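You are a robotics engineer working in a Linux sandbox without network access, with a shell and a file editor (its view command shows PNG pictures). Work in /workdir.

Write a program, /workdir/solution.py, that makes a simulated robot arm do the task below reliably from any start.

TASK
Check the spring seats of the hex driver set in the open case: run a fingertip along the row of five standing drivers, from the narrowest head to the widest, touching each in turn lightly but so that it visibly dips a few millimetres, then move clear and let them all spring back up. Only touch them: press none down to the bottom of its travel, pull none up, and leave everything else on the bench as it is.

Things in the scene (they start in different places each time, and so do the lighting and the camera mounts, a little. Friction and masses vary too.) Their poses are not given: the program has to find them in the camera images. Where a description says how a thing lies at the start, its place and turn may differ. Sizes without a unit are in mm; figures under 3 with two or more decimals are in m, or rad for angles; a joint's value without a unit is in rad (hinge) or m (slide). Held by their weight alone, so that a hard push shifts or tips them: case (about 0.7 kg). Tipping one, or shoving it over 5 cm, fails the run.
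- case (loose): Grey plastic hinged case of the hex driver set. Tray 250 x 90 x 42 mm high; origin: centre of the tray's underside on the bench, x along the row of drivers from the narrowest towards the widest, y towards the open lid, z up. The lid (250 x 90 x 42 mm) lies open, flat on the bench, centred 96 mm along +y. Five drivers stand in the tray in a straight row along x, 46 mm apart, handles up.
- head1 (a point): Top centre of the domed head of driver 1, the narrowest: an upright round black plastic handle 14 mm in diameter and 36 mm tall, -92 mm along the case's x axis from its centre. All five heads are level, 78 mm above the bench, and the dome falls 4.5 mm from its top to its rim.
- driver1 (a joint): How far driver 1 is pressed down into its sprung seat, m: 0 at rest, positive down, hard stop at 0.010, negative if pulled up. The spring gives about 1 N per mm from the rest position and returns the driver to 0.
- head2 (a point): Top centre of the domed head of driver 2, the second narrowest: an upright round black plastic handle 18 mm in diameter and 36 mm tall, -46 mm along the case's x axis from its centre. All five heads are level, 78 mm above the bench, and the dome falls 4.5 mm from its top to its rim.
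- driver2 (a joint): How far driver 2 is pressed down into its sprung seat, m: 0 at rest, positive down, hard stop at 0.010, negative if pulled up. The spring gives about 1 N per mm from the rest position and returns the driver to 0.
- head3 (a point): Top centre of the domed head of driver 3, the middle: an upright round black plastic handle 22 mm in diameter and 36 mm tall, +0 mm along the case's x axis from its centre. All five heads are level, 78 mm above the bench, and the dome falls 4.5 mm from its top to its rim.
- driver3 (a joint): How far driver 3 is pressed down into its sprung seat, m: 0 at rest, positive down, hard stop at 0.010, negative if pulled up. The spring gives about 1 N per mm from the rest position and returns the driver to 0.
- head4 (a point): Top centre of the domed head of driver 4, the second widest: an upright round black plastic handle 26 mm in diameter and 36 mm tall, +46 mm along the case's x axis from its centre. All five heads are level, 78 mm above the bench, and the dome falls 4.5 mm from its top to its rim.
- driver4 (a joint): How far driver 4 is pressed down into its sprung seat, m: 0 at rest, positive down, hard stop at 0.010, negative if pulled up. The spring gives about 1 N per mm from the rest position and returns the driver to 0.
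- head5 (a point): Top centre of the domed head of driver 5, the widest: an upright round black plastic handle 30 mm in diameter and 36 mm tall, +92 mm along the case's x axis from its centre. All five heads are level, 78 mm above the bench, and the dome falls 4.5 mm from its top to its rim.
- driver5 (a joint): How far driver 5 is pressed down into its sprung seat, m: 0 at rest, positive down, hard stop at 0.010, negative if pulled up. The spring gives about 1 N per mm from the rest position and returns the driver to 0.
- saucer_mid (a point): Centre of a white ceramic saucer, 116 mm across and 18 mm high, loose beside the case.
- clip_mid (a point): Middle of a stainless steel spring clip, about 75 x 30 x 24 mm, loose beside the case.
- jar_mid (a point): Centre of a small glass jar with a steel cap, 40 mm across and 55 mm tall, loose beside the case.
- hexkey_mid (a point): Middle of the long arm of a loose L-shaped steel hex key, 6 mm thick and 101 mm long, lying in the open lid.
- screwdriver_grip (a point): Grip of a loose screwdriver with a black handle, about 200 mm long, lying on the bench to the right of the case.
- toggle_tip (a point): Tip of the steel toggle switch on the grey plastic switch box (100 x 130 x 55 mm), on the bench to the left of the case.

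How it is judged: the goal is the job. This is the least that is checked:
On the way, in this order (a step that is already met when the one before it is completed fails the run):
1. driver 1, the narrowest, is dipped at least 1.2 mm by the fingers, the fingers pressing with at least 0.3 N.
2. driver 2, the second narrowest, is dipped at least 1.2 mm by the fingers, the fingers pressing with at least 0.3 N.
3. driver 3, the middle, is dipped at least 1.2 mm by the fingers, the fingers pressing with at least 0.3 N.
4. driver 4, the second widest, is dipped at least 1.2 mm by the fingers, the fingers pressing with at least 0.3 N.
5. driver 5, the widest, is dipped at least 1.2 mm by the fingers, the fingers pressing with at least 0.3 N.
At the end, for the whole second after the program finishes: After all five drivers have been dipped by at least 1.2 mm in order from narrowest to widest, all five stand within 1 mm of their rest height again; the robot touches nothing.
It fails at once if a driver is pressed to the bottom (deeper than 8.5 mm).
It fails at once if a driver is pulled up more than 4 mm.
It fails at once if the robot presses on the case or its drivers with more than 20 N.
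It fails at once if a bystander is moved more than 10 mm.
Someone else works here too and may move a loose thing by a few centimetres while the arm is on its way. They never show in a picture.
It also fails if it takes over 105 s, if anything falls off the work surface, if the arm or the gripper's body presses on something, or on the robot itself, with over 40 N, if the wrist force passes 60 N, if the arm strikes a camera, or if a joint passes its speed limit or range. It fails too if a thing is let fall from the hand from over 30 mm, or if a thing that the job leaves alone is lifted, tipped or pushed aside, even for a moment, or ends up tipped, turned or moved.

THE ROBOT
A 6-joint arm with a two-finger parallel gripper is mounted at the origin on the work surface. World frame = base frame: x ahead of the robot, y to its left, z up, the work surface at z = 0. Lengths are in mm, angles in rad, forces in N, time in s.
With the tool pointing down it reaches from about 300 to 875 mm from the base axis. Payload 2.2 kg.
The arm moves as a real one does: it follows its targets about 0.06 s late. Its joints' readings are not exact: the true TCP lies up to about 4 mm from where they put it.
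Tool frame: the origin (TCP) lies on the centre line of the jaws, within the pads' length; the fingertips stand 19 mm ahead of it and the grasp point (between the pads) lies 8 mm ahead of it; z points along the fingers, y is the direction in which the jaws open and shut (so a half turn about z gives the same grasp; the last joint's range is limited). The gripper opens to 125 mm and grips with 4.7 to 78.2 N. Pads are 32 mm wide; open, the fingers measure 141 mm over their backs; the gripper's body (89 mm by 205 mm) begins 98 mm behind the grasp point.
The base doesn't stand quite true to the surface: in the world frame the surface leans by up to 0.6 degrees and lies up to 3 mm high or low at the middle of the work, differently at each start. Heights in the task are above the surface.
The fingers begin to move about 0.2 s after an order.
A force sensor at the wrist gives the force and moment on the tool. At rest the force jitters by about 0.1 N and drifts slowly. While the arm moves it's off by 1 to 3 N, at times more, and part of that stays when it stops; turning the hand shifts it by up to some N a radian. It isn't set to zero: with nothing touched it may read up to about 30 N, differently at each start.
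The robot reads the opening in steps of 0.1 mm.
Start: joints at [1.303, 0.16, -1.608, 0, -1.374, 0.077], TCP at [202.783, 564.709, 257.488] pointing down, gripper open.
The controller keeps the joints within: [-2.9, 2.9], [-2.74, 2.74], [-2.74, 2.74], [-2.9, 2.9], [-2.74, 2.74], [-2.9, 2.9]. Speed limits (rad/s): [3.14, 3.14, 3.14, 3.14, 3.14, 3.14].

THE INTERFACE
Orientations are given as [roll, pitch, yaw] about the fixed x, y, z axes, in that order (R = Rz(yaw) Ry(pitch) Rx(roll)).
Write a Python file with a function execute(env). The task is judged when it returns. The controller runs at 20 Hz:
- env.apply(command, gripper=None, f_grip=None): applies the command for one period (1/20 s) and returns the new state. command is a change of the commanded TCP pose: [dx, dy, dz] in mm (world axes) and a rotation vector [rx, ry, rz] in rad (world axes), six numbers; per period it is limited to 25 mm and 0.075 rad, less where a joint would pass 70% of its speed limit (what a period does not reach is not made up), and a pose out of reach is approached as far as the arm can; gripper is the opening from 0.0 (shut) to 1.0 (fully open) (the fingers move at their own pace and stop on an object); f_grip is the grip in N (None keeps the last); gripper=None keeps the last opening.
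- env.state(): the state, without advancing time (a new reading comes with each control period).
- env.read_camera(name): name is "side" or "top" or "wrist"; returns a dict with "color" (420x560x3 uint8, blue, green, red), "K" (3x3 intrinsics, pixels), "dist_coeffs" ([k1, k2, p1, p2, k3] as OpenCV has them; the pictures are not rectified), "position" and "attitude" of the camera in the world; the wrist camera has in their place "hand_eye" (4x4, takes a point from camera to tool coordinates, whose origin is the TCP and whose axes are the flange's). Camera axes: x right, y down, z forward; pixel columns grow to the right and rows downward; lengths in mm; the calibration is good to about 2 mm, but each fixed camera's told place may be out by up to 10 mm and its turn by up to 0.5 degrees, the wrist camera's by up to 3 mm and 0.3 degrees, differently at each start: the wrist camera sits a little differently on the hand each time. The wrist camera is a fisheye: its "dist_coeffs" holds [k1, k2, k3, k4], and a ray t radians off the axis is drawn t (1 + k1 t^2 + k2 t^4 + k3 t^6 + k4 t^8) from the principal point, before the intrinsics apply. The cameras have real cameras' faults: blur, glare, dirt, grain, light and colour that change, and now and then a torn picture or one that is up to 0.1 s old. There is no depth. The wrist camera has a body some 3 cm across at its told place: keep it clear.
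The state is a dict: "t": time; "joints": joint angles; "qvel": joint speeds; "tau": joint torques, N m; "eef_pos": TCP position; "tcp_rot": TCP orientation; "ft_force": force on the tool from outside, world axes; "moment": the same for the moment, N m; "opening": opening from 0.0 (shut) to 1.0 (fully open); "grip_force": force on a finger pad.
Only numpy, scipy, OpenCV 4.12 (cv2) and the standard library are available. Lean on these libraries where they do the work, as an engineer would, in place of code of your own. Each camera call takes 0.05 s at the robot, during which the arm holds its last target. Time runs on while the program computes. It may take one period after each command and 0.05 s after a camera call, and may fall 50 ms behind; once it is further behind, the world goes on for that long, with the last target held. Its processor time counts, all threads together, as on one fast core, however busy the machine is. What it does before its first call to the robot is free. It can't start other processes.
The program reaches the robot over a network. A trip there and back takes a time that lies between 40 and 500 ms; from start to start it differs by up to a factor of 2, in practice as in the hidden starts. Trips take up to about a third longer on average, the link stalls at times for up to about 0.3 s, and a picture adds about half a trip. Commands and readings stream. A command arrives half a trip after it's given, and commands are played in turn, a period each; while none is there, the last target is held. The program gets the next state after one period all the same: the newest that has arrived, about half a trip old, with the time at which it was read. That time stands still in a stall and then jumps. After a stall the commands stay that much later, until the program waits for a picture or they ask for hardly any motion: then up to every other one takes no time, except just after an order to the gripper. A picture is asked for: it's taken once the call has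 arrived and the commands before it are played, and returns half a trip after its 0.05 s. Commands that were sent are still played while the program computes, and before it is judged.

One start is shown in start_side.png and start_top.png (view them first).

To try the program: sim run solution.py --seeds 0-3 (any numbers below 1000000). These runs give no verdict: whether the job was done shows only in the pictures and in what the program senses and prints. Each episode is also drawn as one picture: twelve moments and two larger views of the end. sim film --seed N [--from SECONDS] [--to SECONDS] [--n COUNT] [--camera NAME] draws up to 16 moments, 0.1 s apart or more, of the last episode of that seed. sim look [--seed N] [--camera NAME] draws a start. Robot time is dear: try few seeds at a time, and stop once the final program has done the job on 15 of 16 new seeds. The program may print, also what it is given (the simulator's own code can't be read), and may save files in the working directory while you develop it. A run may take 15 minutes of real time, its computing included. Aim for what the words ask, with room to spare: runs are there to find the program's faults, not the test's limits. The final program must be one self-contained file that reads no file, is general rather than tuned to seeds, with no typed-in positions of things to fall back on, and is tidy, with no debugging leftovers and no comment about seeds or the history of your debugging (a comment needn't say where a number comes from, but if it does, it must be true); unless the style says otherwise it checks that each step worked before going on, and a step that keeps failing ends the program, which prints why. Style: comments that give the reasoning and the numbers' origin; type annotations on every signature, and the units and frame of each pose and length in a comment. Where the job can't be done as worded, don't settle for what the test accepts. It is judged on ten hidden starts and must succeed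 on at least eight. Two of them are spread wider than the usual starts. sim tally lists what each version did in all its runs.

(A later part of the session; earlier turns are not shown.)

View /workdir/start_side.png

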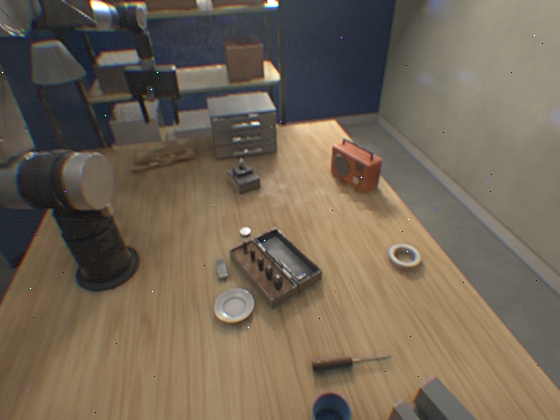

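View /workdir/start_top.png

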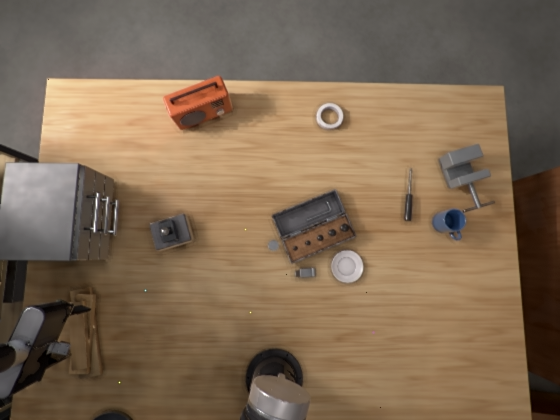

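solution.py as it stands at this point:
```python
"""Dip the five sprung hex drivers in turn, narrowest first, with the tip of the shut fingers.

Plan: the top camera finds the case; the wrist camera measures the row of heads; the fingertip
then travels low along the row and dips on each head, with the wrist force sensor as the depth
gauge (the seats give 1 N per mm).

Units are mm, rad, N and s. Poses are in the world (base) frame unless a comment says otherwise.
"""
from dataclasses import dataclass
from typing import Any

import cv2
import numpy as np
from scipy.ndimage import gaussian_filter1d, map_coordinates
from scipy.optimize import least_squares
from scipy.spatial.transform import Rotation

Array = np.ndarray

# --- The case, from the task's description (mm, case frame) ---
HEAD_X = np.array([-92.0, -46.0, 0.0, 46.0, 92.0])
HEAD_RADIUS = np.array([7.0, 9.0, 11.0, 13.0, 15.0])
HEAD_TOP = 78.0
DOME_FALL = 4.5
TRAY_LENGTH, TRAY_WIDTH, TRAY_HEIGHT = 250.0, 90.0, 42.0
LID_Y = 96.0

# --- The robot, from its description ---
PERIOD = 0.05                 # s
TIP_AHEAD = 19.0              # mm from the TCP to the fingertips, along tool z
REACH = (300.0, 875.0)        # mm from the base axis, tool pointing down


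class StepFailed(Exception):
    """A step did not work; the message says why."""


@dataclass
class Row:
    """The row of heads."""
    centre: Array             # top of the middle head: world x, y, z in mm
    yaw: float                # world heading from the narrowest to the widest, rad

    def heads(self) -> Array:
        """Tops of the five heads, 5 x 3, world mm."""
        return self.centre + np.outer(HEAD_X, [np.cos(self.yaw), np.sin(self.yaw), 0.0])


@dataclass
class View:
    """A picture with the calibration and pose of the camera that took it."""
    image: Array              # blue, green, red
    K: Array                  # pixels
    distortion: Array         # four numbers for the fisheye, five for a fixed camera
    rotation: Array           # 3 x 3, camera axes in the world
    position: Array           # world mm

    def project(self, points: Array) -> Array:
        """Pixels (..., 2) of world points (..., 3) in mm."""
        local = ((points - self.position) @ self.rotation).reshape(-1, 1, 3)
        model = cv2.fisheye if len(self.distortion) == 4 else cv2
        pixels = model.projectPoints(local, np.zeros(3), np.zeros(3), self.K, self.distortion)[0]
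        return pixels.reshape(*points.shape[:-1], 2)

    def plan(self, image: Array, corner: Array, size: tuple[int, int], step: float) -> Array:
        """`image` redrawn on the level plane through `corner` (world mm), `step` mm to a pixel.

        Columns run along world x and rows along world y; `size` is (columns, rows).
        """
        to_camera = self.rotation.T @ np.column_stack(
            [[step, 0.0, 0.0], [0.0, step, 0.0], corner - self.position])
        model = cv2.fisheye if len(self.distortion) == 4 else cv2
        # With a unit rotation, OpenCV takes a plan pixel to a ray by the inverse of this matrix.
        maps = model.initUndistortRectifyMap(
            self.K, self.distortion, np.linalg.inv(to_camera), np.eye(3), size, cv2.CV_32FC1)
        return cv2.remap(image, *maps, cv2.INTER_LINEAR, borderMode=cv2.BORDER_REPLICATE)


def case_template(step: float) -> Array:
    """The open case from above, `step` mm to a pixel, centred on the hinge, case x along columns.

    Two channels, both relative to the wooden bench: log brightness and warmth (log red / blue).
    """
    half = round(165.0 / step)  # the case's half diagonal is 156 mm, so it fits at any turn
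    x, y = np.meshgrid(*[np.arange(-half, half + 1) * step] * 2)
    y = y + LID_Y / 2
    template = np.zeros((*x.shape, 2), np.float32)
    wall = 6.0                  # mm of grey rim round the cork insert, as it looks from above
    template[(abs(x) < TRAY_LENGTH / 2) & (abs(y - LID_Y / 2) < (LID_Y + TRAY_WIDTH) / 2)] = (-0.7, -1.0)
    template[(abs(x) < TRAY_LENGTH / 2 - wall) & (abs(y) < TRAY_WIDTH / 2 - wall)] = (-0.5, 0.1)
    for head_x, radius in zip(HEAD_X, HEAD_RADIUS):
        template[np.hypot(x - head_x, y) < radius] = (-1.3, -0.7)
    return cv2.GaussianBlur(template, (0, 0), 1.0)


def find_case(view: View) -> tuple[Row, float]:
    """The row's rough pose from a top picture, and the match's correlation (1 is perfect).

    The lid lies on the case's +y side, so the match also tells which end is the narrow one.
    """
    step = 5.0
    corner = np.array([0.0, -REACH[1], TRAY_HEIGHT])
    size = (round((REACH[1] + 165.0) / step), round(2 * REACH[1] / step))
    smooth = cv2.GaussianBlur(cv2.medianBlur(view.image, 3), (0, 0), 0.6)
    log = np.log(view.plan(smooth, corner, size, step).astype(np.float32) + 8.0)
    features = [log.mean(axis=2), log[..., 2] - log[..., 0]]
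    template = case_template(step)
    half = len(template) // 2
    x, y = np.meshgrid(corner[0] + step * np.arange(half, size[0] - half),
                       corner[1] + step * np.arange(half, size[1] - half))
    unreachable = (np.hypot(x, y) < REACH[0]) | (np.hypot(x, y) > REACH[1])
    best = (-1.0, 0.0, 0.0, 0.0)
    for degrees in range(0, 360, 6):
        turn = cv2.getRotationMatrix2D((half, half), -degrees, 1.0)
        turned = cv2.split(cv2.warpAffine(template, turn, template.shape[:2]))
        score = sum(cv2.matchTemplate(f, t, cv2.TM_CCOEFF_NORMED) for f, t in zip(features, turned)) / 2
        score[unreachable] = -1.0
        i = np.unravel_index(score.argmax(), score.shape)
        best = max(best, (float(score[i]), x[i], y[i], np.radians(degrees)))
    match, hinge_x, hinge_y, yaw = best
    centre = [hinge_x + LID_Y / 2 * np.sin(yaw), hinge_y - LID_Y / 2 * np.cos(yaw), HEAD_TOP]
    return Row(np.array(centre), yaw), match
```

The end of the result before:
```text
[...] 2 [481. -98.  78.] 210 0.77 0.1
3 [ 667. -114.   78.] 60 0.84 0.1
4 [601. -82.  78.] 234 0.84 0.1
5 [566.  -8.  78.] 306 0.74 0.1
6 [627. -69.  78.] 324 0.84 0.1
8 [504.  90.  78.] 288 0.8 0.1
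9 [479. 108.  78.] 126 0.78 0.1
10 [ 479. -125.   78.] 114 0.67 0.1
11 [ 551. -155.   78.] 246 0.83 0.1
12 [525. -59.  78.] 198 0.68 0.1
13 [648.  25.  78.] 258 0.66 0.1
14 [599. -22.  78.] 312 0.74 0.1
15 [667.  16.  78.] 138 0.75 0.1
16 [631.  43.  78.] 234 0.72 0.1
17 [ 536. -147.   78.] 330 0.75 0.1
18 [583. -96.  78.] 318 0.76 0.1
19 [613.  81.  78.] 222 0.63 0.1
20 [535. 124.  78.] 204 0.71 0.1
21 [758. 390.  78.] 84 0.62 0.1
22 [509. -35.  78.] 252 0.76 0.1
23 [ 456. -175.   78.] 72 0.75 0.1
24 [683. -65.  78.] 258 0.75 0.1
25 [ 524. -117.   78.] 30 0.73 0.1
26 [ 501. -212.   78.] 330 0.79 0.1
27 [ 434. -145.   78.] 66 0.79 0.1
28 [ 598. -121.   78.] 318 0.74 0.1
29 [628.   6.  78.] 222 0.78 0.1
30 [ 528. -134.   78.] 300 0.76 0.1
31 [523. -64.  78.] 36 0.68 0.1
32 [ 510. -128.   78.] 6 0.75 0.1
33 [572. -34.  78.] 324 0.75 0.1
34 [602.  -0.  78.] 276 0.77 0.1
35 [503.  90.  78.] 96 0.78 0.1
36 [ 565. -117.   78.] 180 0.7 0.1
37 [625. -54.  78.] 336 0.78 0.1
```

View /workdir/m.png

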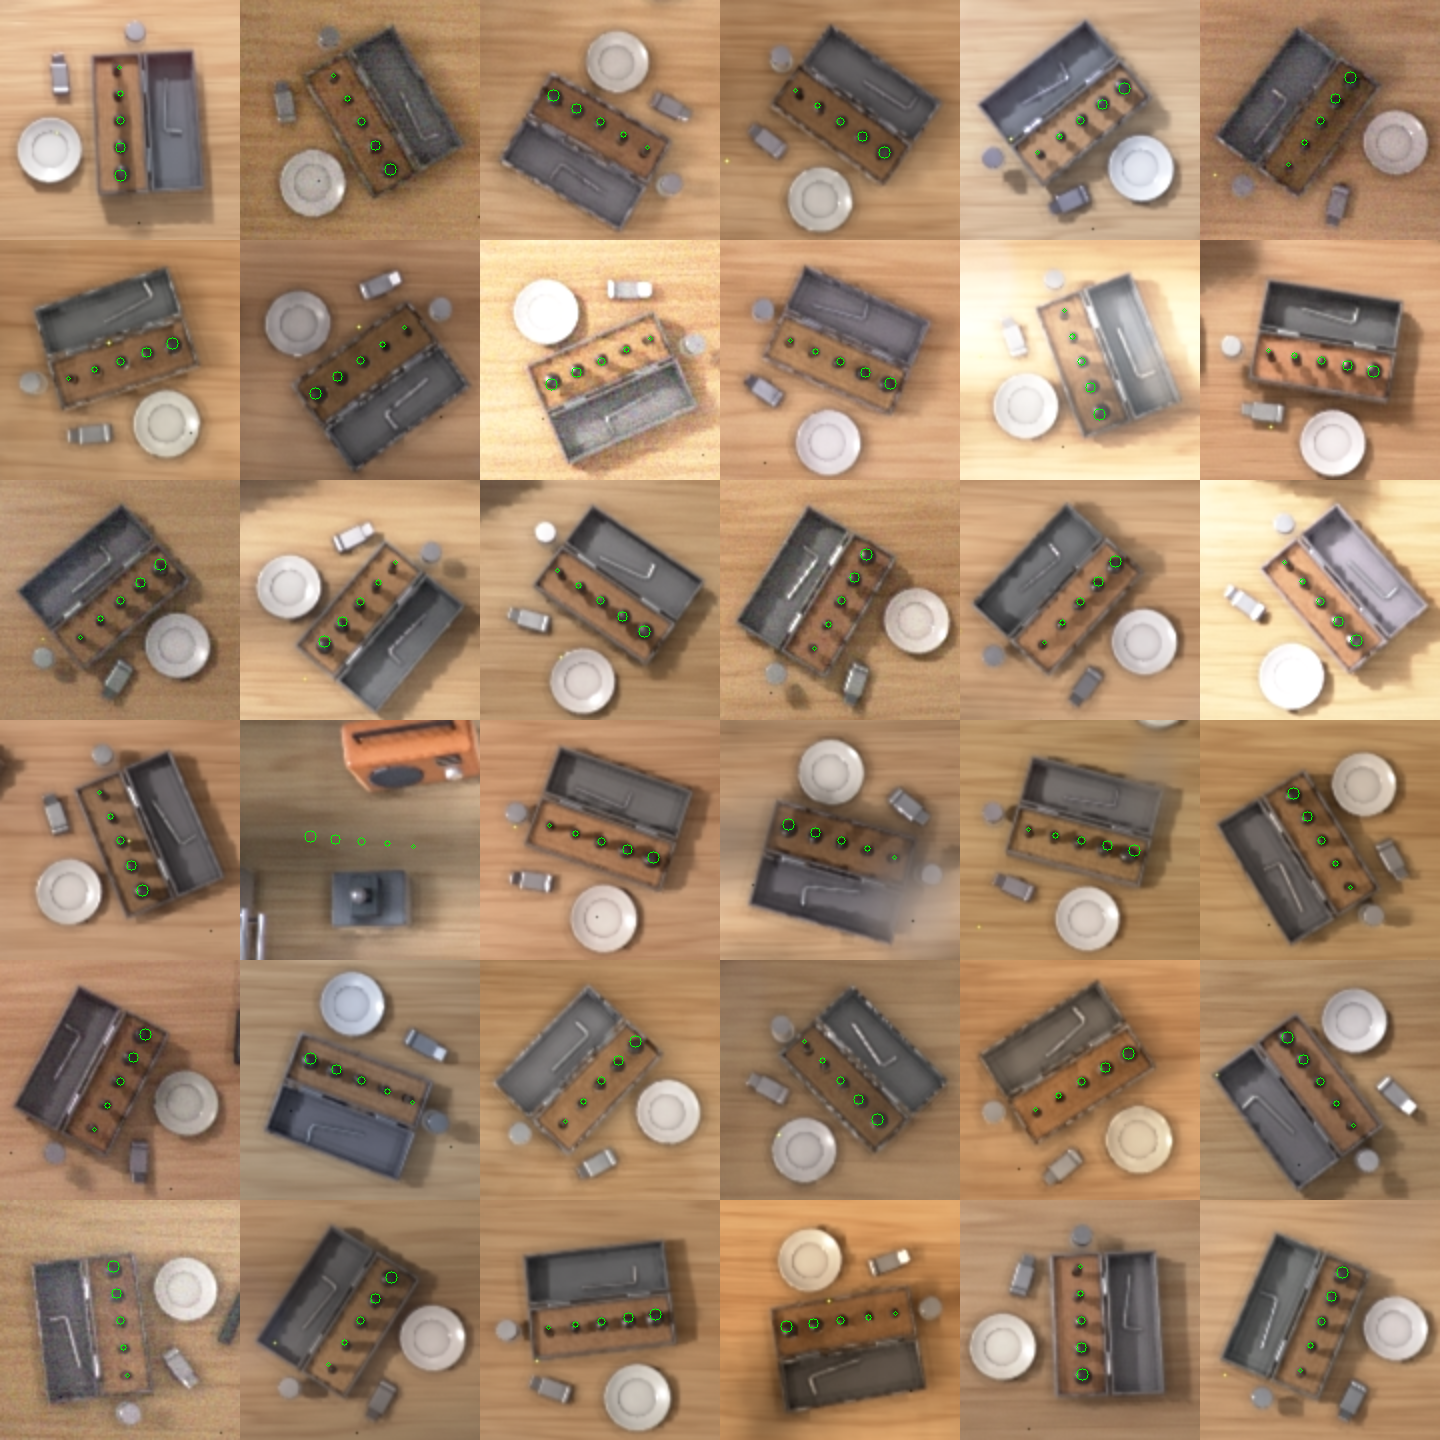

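```bash
cd /workdir; cat > dev/t_top2.py <<'E'
import sys;sys.path.insert(0,'/workdir')
from solution import *
import pickle,glob,time
c=pickle.load(open(glob.glob('data/p0*')[0],'rb'))['top']
for sig in [0,8,4,2.5]:
  res=[]
  hp=lambda a: a-cv2.GaussianBlur(a,(0,0),sig) if sig else a
  for i in [*range(1,7),*range(8,38)]:
    im=cv2.imread(f'pics/look_{i}.png')
    view=View(im,c['K'],c['dist_coeffs'],Rotation.from_euler('xyz',c['attitude']).as_matrix(),c['position'])
    step = 5.0
    corner = np.array([0.0, -REACH[1], TRAY_HEIGHT])
    size = (round((REACH[1] + 165.0) / step), round(2 * REACH[1] / step))
    smooth = cv2.GaussianBlur(cv2.medianBlur(view.image, 3), (0, 0), 0.6)
    log = np.log(view.plan(smooth, corner, size, step).astype(np.float32) + 8.0)
    features = [hp(log.mean(axis=2)), hp(log[..., 2] - log[..., 0])]
    template = hp(case_template(step)); half = len(template) // 2
    x, y = np.meshgrid(corner[0] + step * np.arange(half, size[0] - half),corner[1] + step * np.arange(half, size[1] - half))
    un = (np.hypot(x, y) < REACH[0]) | (np.hypot(x, y) > REACH[1])
    S=[]
    for d in range(0,360,5):
        turned = cv2.split(cv2.warpAffine(template, cv2.getRotationMatrix2D((half, half), -d, 1.0), template.shape[:2]))
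        s=sum(cv2.matchTemplate(f, t, cv2.TM_CCOEFF_NORMED) for f, t in zip(features, turned)) / 2; s[un]=-1;S.append(s)
    S=np.array(S);k,a,b=np.unravel_index(S.argmax(),S.shape)
    far=S[:,np.hypot(x-x[a,b],y-y[a,b])>60].max()
    dd=abs((np.arange(72)-k+36)%72-36)>6
    res.append((S.max(),far,S[dd].max()))
  r=np.array(res);print(sig,'best min',r[:,0].min(),'far max',r[:,1].max(),'margin far',np.sort(r[:,0]-r[:,1])[:3],'margin turn',np.sort(r[:,0]-r[:,2])[:3])
E
python3 dev/t_top2.py
```

```text
0 best min 0.6195903 far max 0.69309396 margin far [0.00177389 0.03613305 0.04668647] margin turn [0.00177389 0.03613305 0.04668647]
8 best min 0.47815293 far max 0.534953 margin far [0.0078842  0.03024691 0.03067687] margin turn [0.0078842  0.03024691 0.03067687]
4 best min 0.44544363 far max 0.48127756 margin far [0.07831794 0.09172001 0.09440309] margin turn [0.07831794 0.09172001 0.09440309]
2.5 best min 0.44766563 far max 0.39738658 margin far [0.15331963 0.15385625 0.15466923] margin turn [0.15331963 0.15385625 0.15466923]
```

```bash
cd /workdir; sed -i 's/for sig in .*/for sig in [2,1.5,1.0]:/' dev/t_top2.py; python3 dev/t_top2.py
sed -e 's/^    template = hp/    features=[f\/np.sqrt(cv2.GaussianBlur(f*f,(0,0),5)+0.03**2) for f in features]\n    template = hp/' -e 's/for sig in .*/for sig in [3,2,1.5]:/' dev/t_top2.py > dev/t_top3.py; python3 dev/t_top3.py
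```

```text
2 best min 0.442033 far max 0.36440155 margin far [0.17407906 0.17479002 0.17519444] margin turn [0.17407906 0.17479002 0.17519444]
1.5 best min 0.42384267 far max 0.35054836 margin far [0.14042598 0.16922599 0.17880148] margin turn [0.14042598 0.17880148 0.17997485]
1.0 best min 0.3730027 far max 0.3249658 margin far [0.10835022 0.1374116  0.14364508] margin turn [0.10835022 0.1374116  0.14364508]
3 best min 0.41346878 far max 0.41693658 margin far [0.10782066 0.11421752 0.12389702] margin turn [0.10782066 0.11421752 0.12389702]
2 best min 0.40158346 far max 0.35794938 margin far [0.14629334 0.1479981  0.15246722] margin turn [0.14629334 0.1479981  0.15246722]
1.5 best min 0.382693 far max 0.32185563 margin far [0.13029185 0.15356049 0.1657079 ] margin turn [0.13029185 0.15356049 0.1657079 ]
```

```bash
cd /workdir; python3 - <<'E'
s=open('solution.py').read()
s=s.replace("from scipy.ndimage import gaussian_filter1d, map_coordinates\nfrom scipy.optimize import least_squares","from scipy.ndimage import map_coordinates\nfrom scipy.optimize import minimize")
s=s.replace('''def case_template(''','''def detail(image: Array) -> Array:
    """`image` without its broad shading: soft shadows would otherwise pass for the dark case."""
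    return image - cv2.GaussianBlur(image, (0, 0), 2.0)


def case_template(''')
s=s.replace("return cv2.GaussianBlur(template, (0, 0), 1.0)","return detail(cv2.GaussianBlur(template, (0, 0), 1.0))")
s=s.replace("features = [log.mean(axis=2), log[..., 2] - log[..., 0]]","features = [detail(log.mean(axis=2)), detail(log[..., 2] - log[..., 0])]")
s=s.replace("range(0, 360, 6)","range(0, 360, 5)")
s+='''

def fit_row(view: View, guess: Row) -> tuple[Row, Array]:
    """The row's pose from a wrist picture, and how clearly each head's rim shows (0 to 1).

    Looks within 80 mm and 30 degrees of `guess` for five dark discs of the known sizes.
    """
    shift, half = 80, 190       # mm, and pixels: the plan has 1 mm to a pixel
    corner = guess.centre - [half, half, DOME_FALL]
    red = cv2.GaussianBlur(cv2.medianBlur(view.image[..., 2], 3).astype(np.float32), (0, 0), 0.7)
    log = cv2.GaussianBlur(np.log(view.plan(red, corner, (2 * half + 1,) * 2, 1.0) + 8.0), (0, 0), 0.8)
    slope = np.array(np.gradient(log))[::-1]
    slope /= np.sqrt((slope ** 2).sum(axis=0) + 0.04 ** 2)

    offsets = np.array(np.meshgrid(*[np.arange(-20.0, 21.0)] * 2))
    distance = np.hypot(*offsets)
    rings = []
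    for radius in HEAD_RADIUS:
        ring = np.exp(-0.5 * (distance - radius) ** 2)
        kernels = ring / ring.sum() * offsets / np.maximum(distance, 1.0)
        rings.append(sum(cv2.filter2D(s, -1, k) for s, k in zip(slope, kernels)))
    best = (-np.inf, 0, 0, 0.0)
    for yaw in guess.yaw + np.radians(np.arange(-30, 31)):
        starts = np.rint(half - shift + np.outer(HEAD_X, [np.cos(yaw), np.sin(yaw)])).astype(int)
        score = sum(r[y:y + 2 * shift + 1, x:x + 2 * shift + 1] for r, (x, y) in zip(rings, starts))
        y, x = np.unravel_index(score.argmax(), score.shape)
        best = max(best, (score[y, x], x - shift, y - shift, yaw))

    angles = np.linspace(0.0, 2 * np.pi, 48, endpoint=False)
    outward = np.column_stack([np.cos(angles), np.sin(angles), np.zeros_like(angles)])

    def moved(change: Array) -> Row:
        """The found row moved by world x, y, z in mm and turned by 0.01 rad units."""
        return Row(guess.centre + [best[1], best[2], 0.0] + change[:3], best[3] + 0.01 * change[3])

    def clarity(row: Row) -> Array:
        """Mean outward slope on each rim."""
        rims = row.heads()[:, None] - [0.0, 0.0, DOME_FALL] + HEAD_RADIUS[:, None, None] * outward
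        rays = rims - view.position
        x, y, _ = np.moveaxis(view.position + rays * (corner - view.position)[2] / rays[..., 2:] - corner, -1, 0)
        return sum(map_coordinates(slope[i], [y, x], order=1) * outward[:, i] for i in range(2)).mean(axis=1)

    fit = minimize(lambda change: -clarity(moved(change)).sum(), np.zeros(4), method="Nelder-Mead",
                   options={"initial_simplex": np.vstack([np.zeros(4), np.diag([1.0, 1.0, 3.0, 1.0])]),
                            "xatol": 0.05, "fatol": 1e-3, "maxfev": 250})
    return moved(fit.x), clarity(moved(fit.x))


class Arm:
    """The robot, with the pose last commanded (TCP, world mm)."""

    def __init__(self, env: Any) -> None:
        self.env = env
        self.state = env.state()
        self.target = np.array(self.state["eef_pos"], float)
        self.turn = Rotation.from_euler("xyz", self.state["tcp_rot"])

    def step(self, move: Array = np.zeros(3), spin: Array = np.zeros(3)) -> None:
        self.state = self.env.apply(np.concatenate([move, spin]), gripper=0.0, f_grip=20.0)
        self.target = self.target + move
        self.turn = Rotation.from_rotvec(spin) * self.turn

    def glide(self, target: Array, turn: Rotation, speed: float) -> None:
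        move, spin = target - self.target, (turn * self.turn.inv()).as_rotvec()
        seconds = max(1.5 * np.linalg.norm(move) / speed, 1.5 * np.linalg.norm(spin) / 1.0, 0.3)
        u = np.linspace(0.0, 1.0, int(np.ceil(seconds / PERIOD)) + 1)
        for share in np.diff(u * u * (3 - 2 * u)):
            self.step(move * share, spin * share)

    def look(self, name: str) -> View:
        shot = self.env.read_camera(name)
        self.state = self.env.state()
        if name == "wrist":
            tool = Rotation.from_euler("xyz", self.state["tcp_rot"]).as_matrix()
            rotation = tool @ shot["hand_eye"][:3, :3]
            position = self.state["eef_pos"] + tool @ shot["hand_eye"][:3, 3]
        else:
            rotation = Rotation.from_euler("xyz", shot["attitude"]).as_matrix()
            position = shot["position"]
        return View(shot["color"], shot["K"], shot["dist_coeffs"], rotation, position)
'''
open('solution.py','w').write(s)
E
cat > dev/rec.py <<'E'
import pickle,time,numpy as np
class Rec:
    def __init__(s,env): s.e=env;s.log=[];s.pics=[];s.c=np.zeros(3)
    def state(s): return s.e.state()
    def apply(s,c,**k):
        r=s.e.apply(c,**k); s.c=s.c+np.array(c[:3]); s.log.append((s.c,r)); return r
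    def read_camera(s,n):
        r=s.e.read_camera(n); s.pics.append((n,r,s.e.state(),len(s.log))); return r
    def save(s,tag):
        f=f'/workdir/data/{tag}_{int(time.time()*1000)}.pkl'
        pickle.dump((s.log,s.pics),open(f,'wb')); print(f)
E
cat solution.py dev/rec.py > dev/probe1.py; cat >> dev/probe1.py <<'E'
def execute(env):
    np.set_printoptions(precision=2,suppress=True)
    e=Rec(env)
    try: run(e)
    finally: e.save('p1')
def run(e):
    a=Arm(e)
    def wait(n):
        for _ in range(n): a.step()
    row,m=find_case(a.look('top'));print(row,m)
    wait(10)
    a.target=np.array(a.state['eef_pos']);a.turn=Rotation.from_euler('xyz',a.state['tcp_rot']);print(a.target)
    yaw=(row.yaw+np.pi)%np.pi-np.pi/2
    R=Rotation.from_euler('xyz',[np.pi,0,yaw])
    sv=lambda row: row.centre-R.apply([65,-24,115])
    a.glide(np.r_[sv(row)[:2],257],R,250);a.glide(sv(row),R,150);wait(20)
    for _ in range(2):
        row,c=fit_row(a.look('wrist'),row);print(row,c,a.state['t'])
    if c.min()<0.3: return
    for k,h in enumerate(row.heads()):
        a.glide(h+[0,0,19+12],R,80);wait(20)
        r2,c=fit_row(a.look('wrist'),row);print(k,r2.centre-row.centre,r2.yaw-row.yaw,c,a.state['t'])
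        F=[]
        for _ in range(8): a.step();F.append(a.state['ft_force'])
        F0=np.mean(F,0)
        while a.state['ft_force'][2]-F0[2]<2.5 and a.target[2]>h[2]+19-10:
            a.step(np.array([0,0,-0.2 if a.state['eef_pos'][2]-a.target[2]<2 else 0]))
        wait(20); print('   ',a.state['eef_pos']-h-[0,0,19],a.state['ft_force']-F0)
        if k in(0,4): a.look('wrist')
        for _ in range(35): a.step(np.array([0,0,0.2]))
        a.glide(h+[0,0,19+12],R,40)
    a.glide(sv(row),R,100);wait(20)
    r2,c=fit_row(a.look('wrist'),row);print(r2.centre-row.centre,r2.yaw-row.yaw,c,a.state['t'])
E
sim run dev/probe1.py --seeds 1-2
```

```text
seed 1: stopped at 105.01 s: out of time (105.01 s, 0.34 s of it while the program computed)
  peaks (forces smoothed over 0.04 s; joint_speed as a share of its limit): {'wrist_N': 1.91, 'joint_speed': 0.19}
  printed:
    Row(centre=array([550.,  28.,  78.]), yaw=np.float64(3.141592653589793)) 0.5310892462730408
    [200.51 560.02 251.83]
    Row(centre=array([554.86,  12.87,  76.98]), yaw=np.float64(3.172075542909852)) [0.73 0.93 0.9  0.93 0.9 ] 7.4833
    Row(centre=array([554.86,  12.84,  76.97]), yaw=np.float64(3.17251647591727)) [0.71 0.94 0.9  0.92 0.9 ] 8.1083
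    0 [1.93 1.3  1.79] -0.0017271601654376134 [0.29 0.96 0.91 0.64 0.75] 12.925
    /workdir/data/p1_1799214039503.pkl
seed 2: stopped at 105.01 s: out of time (105.01 s, 0.35 s of it while the program computed)
  peaks (forces smoothed over 0.04 s; joint_speed as a share of its limit): {'wrist_N': 1.97, 'joint_speed': 0.19}
  printed:
    Row(centre=array([ 486.  , -103.43,   78.  ]), yaw=np.float64(3.6651914291880923)) 0.5177944898605347
    [200.61 560.02 251.86]
    Row(centre=array([ 469.94, -102.93,   74.57]), yaw=np.float64(3.6723138710510574)) [0.94 0.96 0.94 0.94 0.88] 7.3083
    Row(centre=array([ 469.94, -102.91,   74.16]), yaw=np.float64(3.672890037947994)) [0.93 0.96 0.94 0.93 0.89] 7.9667
    0 [0.94 1.16 1.07] -0.005003136442295553 [0.37 0.93 0.9  0.68 0.66] 12.3833
    /workdir/data/p1_1799214038893.pkl
seed 1 drawn, picture: /workdir/pics/film_3_1.png
seed 2 drawn, picture: /workdir/pics/film_3_2.png
2 run
```

```bash
cd /workdir; python3 -c "
import pickle,numpy as np,glob,cv2
np.set_printoptions(precision=2,suppress=True,linewidth=160)
I=[]
for f in sorted(glob.glob('data/p1*')):
  L,P=pickle.load(open(f,'rb'))
  print(P[0][2]['t'],P[0][2]['eef_pos'])
  for c,s in L[:14]+L[14:260:12]+L[-1:]: print(round(s['t'],2),s['eef_pos'],s['eef_pos']-c-[202.783,564.709,257.488],s['tcp_rot']*100,s['ft_force'],round(s['opening'],2))
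  I.append(np.hstack([P[1][1]['color'],P[3][1]['color']]))
cv2.imwrite('m.png',cv2.resize(np.vstack(I),None,fx=1.5,fy=1.5))
"
```

View /workdir/m.png

```text
0.4083 [200.62 560.03 251.86]
0.61 [200.61 560.03 251.86] [-2.17 -4.68 -5.62] [-314.01    1.07  122.55] [ -0.36  -3.82 -14.33] 1.0
0.66 [200.61 560.02 251.86] [-2.18 -4.69 -5.63] [-314.01    1.07  122.55] [ -0.12  -3.64 -14.25] 1.0
0.71 [200.62 560.03 251.87] [-2.16 -4.68 -5.62] [-314.01    1.07  122.55] [ -0.16  -3.55 -14.27] 1.0
0.76 [200.61 560.03 251.86] [-2.17 -4.68 -5.62] [-314.01    1.07  122.55] [ -0.34  -3.77 -14.22] 1.0
0.8 [200.61 560.02 251.86] [-2.18 -4.68 -5.63] [-314.01    1.07  122.55] [ -0.47  -3.68 -14.08] 1.0
0.85 [200.61 560.03 251.86] [-2.18 -4.68 -5.63] [-314.01    1.07  122.55] [ -0.13  -3.86 -14.15] 1.0
0.91 [200.61 560.03 251.86] [-2.17 -4.68 -5.63] [-314.01    1.07  122.55] [ -0.2   -3.57 -14.23] 1.0
0.96 [200.61 560.03 251.87] [-2.17 -4.68 -5.62] [-314.01    1.07  122.55] [ -0.19  -3.8  -13.95] 1.0
1.01 [200.61 560.03 251.86] [-2.18 -4.68 -5.62] [-314.01    1.07  122.55] [ -0.36  -3.7  -14.19] 1.0
1.06 [200.61 560.02 251.86] [-2.17 -4.69 -5.62] [-314.01    1.07  122.55] [ -0.44  -3.76 -14.25] 1.0
1.1 [200.61 560.03 251.86] [-2.28 -4.39 -5.63] [-314.01    1.07  122.55] [ -0.15  -3.68 -14.15] 1.0
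1.16 [200.61 560.03 251.87] [-2.6  -3.54 -5.63] [-314.01    1.07  122.55] [ -0.26  -3.74 -14.04] 0.98
1.21 [200.61 560.02 251.86] [-3.13 -2.14 -5.65] [-314.01    1.07  122.55] [ -0.54  -3.77 -14.12] 0.9
1.26 [200.61 560.03 251.86] [-3.86 -0.19 -5.66] [-314.01    1.07  122.55] [ -0.37  -3.74 -14.02] 0.8
1.3 [200.61 560.03 251.87] [-4.78  2.27 -5.68] [-314.01    1.07  122.55] [ -0.37  -3.63 -14.22] 0.71
1.9 [209.26 545.18 257.19] [-20.51  52.47  -0.9 ] [314.15   0.12 115.64] [ -0.78  -3.62 -12.9 ] 0.0
2.51 [240.81 463.18 258.98] [-31.36  83.56  -0.05] [314.03  -0.25  85.32] [ -0.07  -3.64 -13.64] 0.0
3.1 [286.35 343.4  260.66] [-36.84  99.88   0.51] [314.12  -0.77  41.11] [ -0.2   -3.05 -14.83] 0.0
3.7 [338.27 205.26 262.11] [-35.15  95.74   0.85] [-314.08   -1.1    -9.54] [ -0.34  -4.98 -13.66] 0.0
4.31 [385.08  73.49 262.11] [-28.39  70.8   -0.04] [314.02  -1.04 -57.49] [ -0.    -4.31 -14.08] 0.0
4.89 [419.08 -17.57 262.71] [-14.85  34.33   0.11] [314.09  -1.13 -91.05] [ -0.42  -4.81 -14.08] 0.0
5.51 [435.01 -54.44 262.43] [ 0.12  0.01 49.36] [ 314.04   -1.08 -104.67] [ -1.45  -3.95 -13.99] 0.0
6.11 [433.81 -54.32 197.86] [-1.08  0.13 -0.76] [ 313.75   -0.88 -104.67] [ -0.8   -3.71 -15.43] 0.0
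6.7 [434.66 -54.35 198.23] [-0.23  0.1  -0.39] [ 313.98   -1.04 -104.66] [ -0.46  -3.75 -14.26] 0.0
8.63 [435.99 -54.48 198.48] [-13.12  -0.37  10.58] [ 314.02   -1.1  -104.67] [ -0.84  -3.99 -13.97] 0.0
9.22 [457.05 -54.64 181.7 ] [-25.05  -1.34  18.65] [ 313.97   -1.05 -104.82] [ -0.01  -3.96 -15.28] 0.0
9.82 [492.27 -52.99 155.13] [-27.04  -0.59  20.14] [ 313.98   -1.03 -104.68] [ -0.23  -4.37 -14.6 ] 0.0
10.43 [528.57 -52.14 127.79] [-17.67  -0.4   13.1 ] [ 313.98   -1.04 -104.67] [ -0.82  -3.76 -13.7 ] 0.0
11.03 [549.96 -51.67 111.77] [-1.47 -0.05  0.98] [ 313.99   -1.06 -104.67] [ -0.45  -3.9  -14.18] 0.0
11.62 [551.41 -51.61 110.76] [-0.02  0.   -0.03] [ 314.     -1.07 -104.67] [ -0.3   -3.64 -14.22] 0.0
12.91 [551.42 -51.61 110.77] [-0.01  0.   -0.01] [ 314.     -1.07 -104.67] [ -0.38  -3.69 -14.14] 0.0
13.51 [551.42 -51.61 110.78] [-0.01  0.   -0.01] [ 314.     -1.07 -104.67] [ -0.53  -3.61 -13.99] 0.0
14.11 [551.42 -51.61 110.77] [-0.01  0.01 -0.01] [ 314.     -1.07 -104.67] [ -0.32  -3.64 -14.06] 0.0
14.7 [551.43 -51.61 110.78] [-0.    0.   -0.01] [ 314.     -1.07 -104.67] [ -0.58  -3.75 -14.05] 0.0
15.3 [551.42 -51.61 110.78] [-0.01  0.   -0.01] [ 314.     -1.07 -104.67] [ -0.52  -3.65 -14.11] 0.0
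104.81 [551.42 -51.61 110.77] [-0.01  0.   -0.01] [ 314.     -1.07 -104.67] [ -0.63  -3.44 -14.2 ] 0.0
0.4 [200.52 560.02 251.83]
0.59 [200.51 560.03 251.83] [-2.27 -4.68 -5.65] [-314.      1.08  122.56] [ 1.45 -9.38 -4.26] 1.0
0.64 [200.5  560.03 251.83] [-2.28 -4.68 -5.66] [-314.      1.08  122.56] [ 1.55 -9.25 -4.15] 1.0
0.7 [200.51 560.03 251.84] [-2.27 -4.68 -5.65] [-314.      1.08  122.56] [ 1.61 -9.07 -4.27] 1.0
0.73 [200.51 560.03 251.84] [-2.27 -4.67 -5.64] [-314.      1.07  122.56] [ 1.56 -9.27 -4.24] 1.0
0.79 [200.51 560.02 251.83] [-2.27 -4.68 -5.66] [-314.      1.08  122.56] [ 1.53 -9.17 -4.34] 1.0
0.85 [200.51 560.02 251.83] [-2.27 -4.69 -5.66] [-314.      1.08  122.56] [ 1.52 -9.31 -4.11] 1.0
0.9 [200.51 560.03 251.84] [-2.27 -4.68 -5.65] [-314.      1.08  122.56] [ 1.59 -9.4  -4.32] 1.0
0.94 [200.51 560.03 251.84] [-2.28 -4.68 -5.65] [-314.      1.08  122.56] [ 1.6  -9.15 -4.26] 1.0
0.99 [200.51 560.03 251.84] [-2.28 -4.68 -5.65] [-314.      1.08  122.56] [ 1.54 -9.41 -4.6 ] 1.0
1.05 [200.51 560.02 251.83] [-2.27 -4.68 -5.65] [-314.      1.08  122.56] [ 1.64 -9.44 -4.33] 1.0
1.09 [200.51 560.03 251.84] [-2.41 -4.48 -5.65] [-314.      1.08  122.56] [ 1.53 -9.21 -4.03] 1.0
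1.14 [200.51 560.03 251.84] [-2.82 -3.9  -5.66] [-314.      1.08  122.56] [ 1.37 -9.42 -4.5 ] 0.95
1.19 [200.51 560.03 251.84] [-3.49 -2.94 -5.67] [-314.      1.08  122.56] [ 1.4  -9.42 -4.47] 0.86
1.24 [200.51 560.03 251.84] [-4.42 -1.6  -5.68] [-314.      1.08  122.56] [ 1.65 -9.36 -4.23] 0.76
1.3 [200.52 560.03 251.84] [-5.59  0.09 -5.7 ] [-314.      1.07  122.56] [ 1.57 -9.52 -4.27] 0.64
1.9 [212.03 550.31 257.43] [-25.35  35.24  -0.6 ] [314.15   0.1  114.19] [ 1.8  -8.75 -3.6 ] 0.0
2.49 [251.45 494.34 258.65] [-40.93  58.19  -0.26] [313.97  -0.07  80.6 ] [ 1.81 -8.5  -4.33] 0.0
3.09 [311.7  409.42 260.09] [-48.02  69.88   0.11] [314.    -0.51  29.25] [ 0.84 -9.19 -5.73] 0.0
3.69 [380.67 310.6  261.42] [-47.33  69.05   0.36] [314.04  -0.74 -29.85] [-0.07 -9.65 -5.25] 0.0
4.28 [445.15 215.54 261.62] [-40.7   56.98  -0.36] [314.    -0.87 -86.18] [ 1.34 -8.8  -4.69] 0.0
4.9 [498.85 137.76 262.24] [-23.02  30.88  -0.31] [ 314.03   -0.99 -132.64] [ 0.8  -8.77 -4.19] 0.0
5.49 [526.6   99.87 262.48] [-1.67  2.19 20.95] [ 314.02   -1.07 -155.65] [ 1.4  -8.84 -4.44] 0.0
6.08 [527.56  97.52 216.31] [-0.71 -0.16 17.65] [ 313.79   -1.13 -157.04] [ 1.84 -9.28 -4.28] 0.0
6.69 [527.87  97.65 198.05] [-0.4  -0.04 -0.6 ] [ 313.91   -1.09 -157.04] [ 0.84 -8.63 -4.15] 0.0
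8.58 [528.33  97.77 198.63] [-5.29  3.51  3.75] [ 314.02   -1.06 -157.03] [ 0.92 -8.61 -4.22] 0.0
9.19 [539.6   90.39 190.68] [-17.47  11.13  12.3 ] [ 314.     -1.09 -157.05] [ 1.11 -8.68 -3.74] 0.0
9.78 [566.78  72.96 171.39] [-23.34  14.85  16.26] [ 313.98   -1.09 -157.04] [ 1.   -9.09 -3.58] 0.0
10.39 [601.22  50.93 147.09] [-21.53  13.7   14.93] [ 313.97   -1.09 -157.04] [ 1.05 -8.72 -4.32] 0.0
10.98 [631.19  31.76 126.01] [-13.75   8.73   9.47] [ 313.98   -1.09 -157.04] [ 1.1  -8.93 -3.79] 0.0
11.58 [648.11  20.94 114.2 ] [-0.98  0.57  0.58] [ 313.99   -1.08 -157.04] [ 1.09 -8.68 -4.23] 0.0
12.18 [649.07  20.4  113.6 ] [-0.02  0.02 -0.02] [ 314.     -1.08 -157.03] [ 0.9  -8.75 -4.33] 0.0
13.44 [649.09  20.39 113.63] [0.   0.01 0.01] [ 314.     -1.08 -157.03] [ 0.83 -8.83 -4.21] 0.0
14.03 [649.09  20.39 113.62] [-0.    0.01 -0.  ] [ 314.     -1.08 -157.03] [ 1.03 -8.44 -4.29] 0.0
14.64 [649.08  20.38 113.62] [-0.01  0.01 -0.  ] [ 314.     -1.08 -157.03] [ 0.8  -8.6  -4.11] 0.0
15.23 [649.08  20.39 113.62] [-0.01  0.01  0.  ] [ 314.     -1.08 -157.03] [ 0.79 -8.63 -3.87] 0.0
104.78 [649.08  20.38 113.62] [-0.01  0.01 -0.  ] [ 314.     -1.08 -157.03] [ 0.84 -8.71 -3.81] 0.0
```

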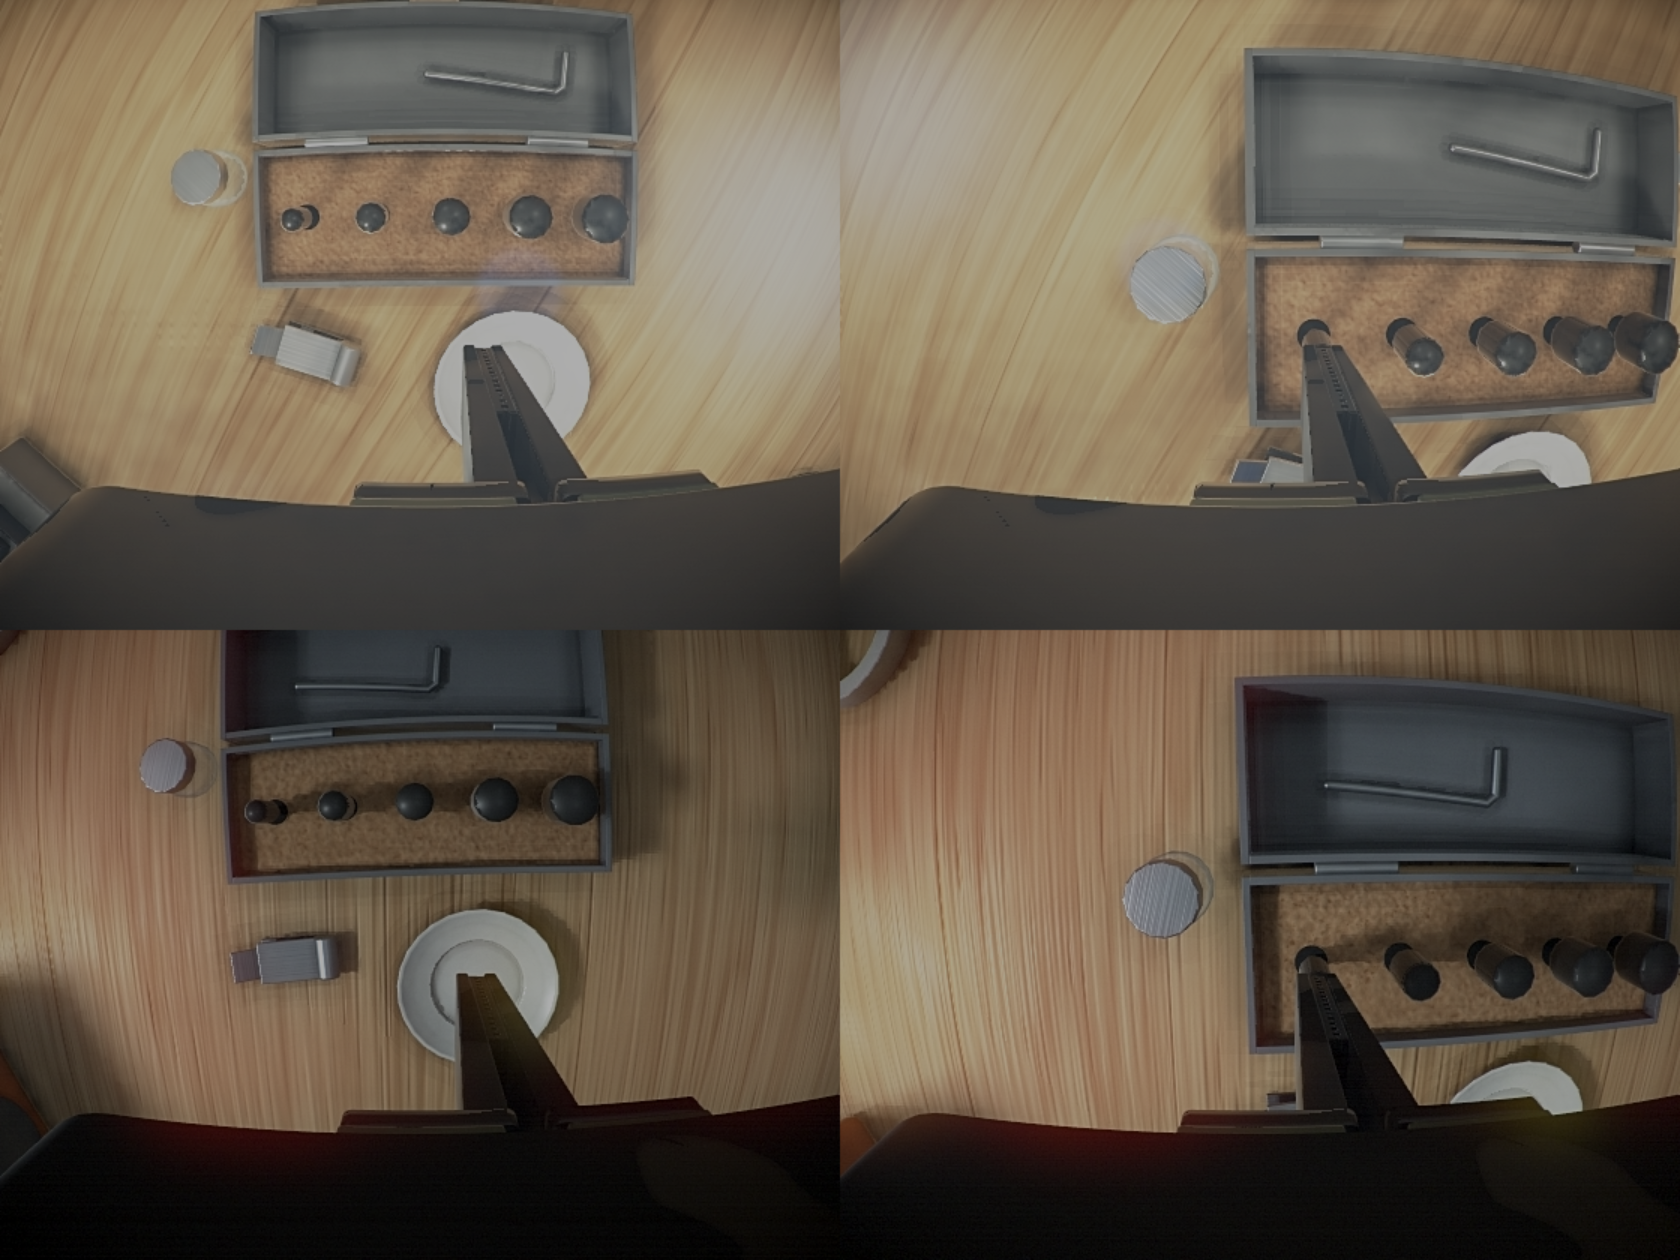

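```bash
cd /workdir; python3 - <<'E'
s=open('dev/probe1.py').read()
s=s.replace("    wait(10)\n    a.target=np.array(a.state['eef_pos']);a.turn=Rotation.from_euler('xyz',a.state['tcp_rot']);print(a.target)\n","")
s=s.replace("R,250);a.glide","R,250);wait(25)\n    a.target=np.array(a.state['eef_pos']);a.turn=Rotation.from_euler('xyz',a.state['tcp_rot'])\n    a.glide")
open('dev/probe1.py','w').write(s)
E
sim run dev/probe1.py --seeds 9-11
```

```text
seed 9: ran (66.9 s, 0.56 s of it while the program computed)
  peaks (forces smoothed over 0.04 s; joint_speed as a share of its limit): {'wrist_N': 4.15, 'joint_speed': 0.21}
  printed:
    Row(centre=array([ 485.11, -118.58,   78.  ]), yaw=np.float64(1.9198621771937625)) 0.4648917019367218
    Row(centre=array([ 474.89, -120.57,   78.99]), yaw=np.float64(1.9453602770034792)) [0.95 0.94 0.94 0.93 0.72] 8.45
    Row(centre=array([ 474.78, -120.67,   78.52]), yaw=np.float64(1.9477227001813446)) [0.95 0.94 0.94 0.93 0.72] 8.9667
    0 [1.31 0.53 0.44] 0.002671281742994802 [0.46 0.94 0.9  0.85 0.68] 12.7833
        [ 0.1  -0.1  -4.27] [-0.59  0.48  4.1 ]
    1 [ 0.44  0.78 -0.56] -0.001970227490526444 [0.93 0.51 0.94 0.91 0.75] 23.45
        [ 0.08 -0.19 -4.27] [-0.7  -0.01  3.99]
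    2 [ 0.3   0.05 -0.36] 0.0004082718180151712 [0.84 0.95 0.43 0.93 0.78] 33.5167
        [ 0.08 -0.17 -4.52] [-0.85 -0.33  3.89]
    3 [ 0.38 -0.42  0.07] 0.00024643235094923277 [0.79 0.9  0.89 0.54 0.91] 43.5833
        [ 0.06 -0.13 -3.96] [-0.9   0.39  3.88]
    4 [ 0.11 -0.01  0.66] -9.464686968074787e-05 [0.7  0.86 0.87 0.93 0.6 ] 53.525
        [ 0.06 -0.11 -3.97] [-1.01  0.27  3.86]
    [0.06 0.13 0.79] -0.00029304041769928624 [0.96 0.96 0.97 0.95 0.73] 65.3667
    /workdir/data/p1_1799214098706.pkl
seed 10: ran (65.28 s, 0.68 s of it while the program computed)
  peaks (forces smoothed over 0.04 s; joint_speed as a share of its limit): {'wrist_N': 4.79, 'joint_speed': 0.21}
  printed:
    Row(centre=array([ 529.89, -163.58,   78.  ]), yaw=np.float64(4.363323129985824)) 0.5737534761428833
    Row(centre=array([ 527.44, -157.13,   76.06]), yaw=np.float64(4.311180758064817)) [0.89 0.97 0.97 0.94 0.95] 8.7417
    Row(centre=array([ 527.47, -157.05,   75.99]), yaw=np.float64(4.311310396238907)) [0.9  0.97 0.97 0.94 0.95] 9.4
    0 [0.44 1.09 1.26] 0.0149193328977546 [0.24 0.89 0.87 0.66 0.8 ] 14.1417
        [ 0.11 -0.08 -1.04] [-1.1   0.26  4.28]
    1 [-0.05 -0.43 -1.2 ] -0.00039450131531371113 [0.94 0.46 0.98 0.92 0.81] 24.4
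        [ 0.1  -0.06 -0.45] [-0.96  0.69  3.94]
    2 [0.88 0.37 0.24] 0.002938913651649777 [0.93 0.98 0.63 0.98 0.91] 33.8333
        [ 0.08 -0.07 -1.08] [-0.73  0.64  4.26]
    3 [ 0.46  0.6  -1.46] 0.0022867171615681414 [0.81 0.95 0.98 0.64 0.96] 43.2583
        [ 0.07 -0.09 -0.88] [-0.84  0.37  4.35]
    4 [ 0.92  1.27 -0.6 ] 0.0035427626642174914 [0.75 0.94 0.98 0.98 0.64] 52.675
        [ 0.06 -0.08 -0.45] [-0.87  0.64  3.76]
    [-0.01 -0.2  -0.07] -0.0003066375102633856 [0.87 0.97 0.97 0.96 0.96] 63.6667
    /workdir/data/p1_1799214097347.pkl
seed 11: ran (66.23 s, 0.47 s of it while the program computed)
  peaks (forces smoothed over 0.04 s; joint_speed as a share of its limit): {'wrist_N': 4.27, 'joint_speed': 0.17}
  printed:
    Row(centre=array([513.58, -39.89,  78.  ]), yaw=np.float64(3.490658503988659)) 0.6018482446670532
    Row(centre=array([519.05, -37.91,  72.2 ]), yaw=np.float64(3.485065087085603)) [0.83 0.96 0.96 0.92 0.94] 7.925
    Row(centre=array([519.08, -37.92,  72.38]), yaw=np.float64(3.4850275001358852)) [0.82 0.96 0.96 0.92 0.94] 8.625
    0 [1.62 1.09 1.45] -0.0008745856233378646 [0.48 0.91 0.86 0.64 0.58] 13.45
        [ 0.18 -0.09 -1.42] [-0.62 -0.09  4.27]
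    1 [1.19 1.32 0.75] 0.005084740078387551 [0.97 0.5  0.92 0.86 0.75] 23.9583
        [ 0.16 -0.08 -1.23] [-0.78 -0.3   4.39]
    2 [ 1.1   1.39 -0.49] 0.0023650002809985082 [0.73 0.96 0.5  0.92 0.82] 33.675
        [ 0.17 -0.11 -1.64] [-0.86 -0.98  4.7 ]
    3 [ 1.12  1.49 -1.83] -0.0015280029990458743 [0.56 0.9  0.92 0.44 0.84] 43.3833
        [ 0.16  0.01 -1.22] [-1.24  0.54  4.07]
    4 [ 1.65  1.05 -1.46] -0.006702781811152914 [0.55 0.86 0.85 0.73 0.49] 53.0917
        [ 0.16 -0.08 -1.65] [-0.82  0.44  4.53]
    [ 0.05  0.02 -0.05] -0.0006171266317895885 [0.88 0.96 0.97 0.93 0.94] 64.6667
    /workdir/data/p1_1799214099962.pkl
seed 9 drawn, picture: /workdir/pics/film_6_9.png
seed 10 drawn, picture: /workdir/pics/film_6_10.png
seed 11 drawn, picture: /workdir/pics/film_6_11.png
3 run
```

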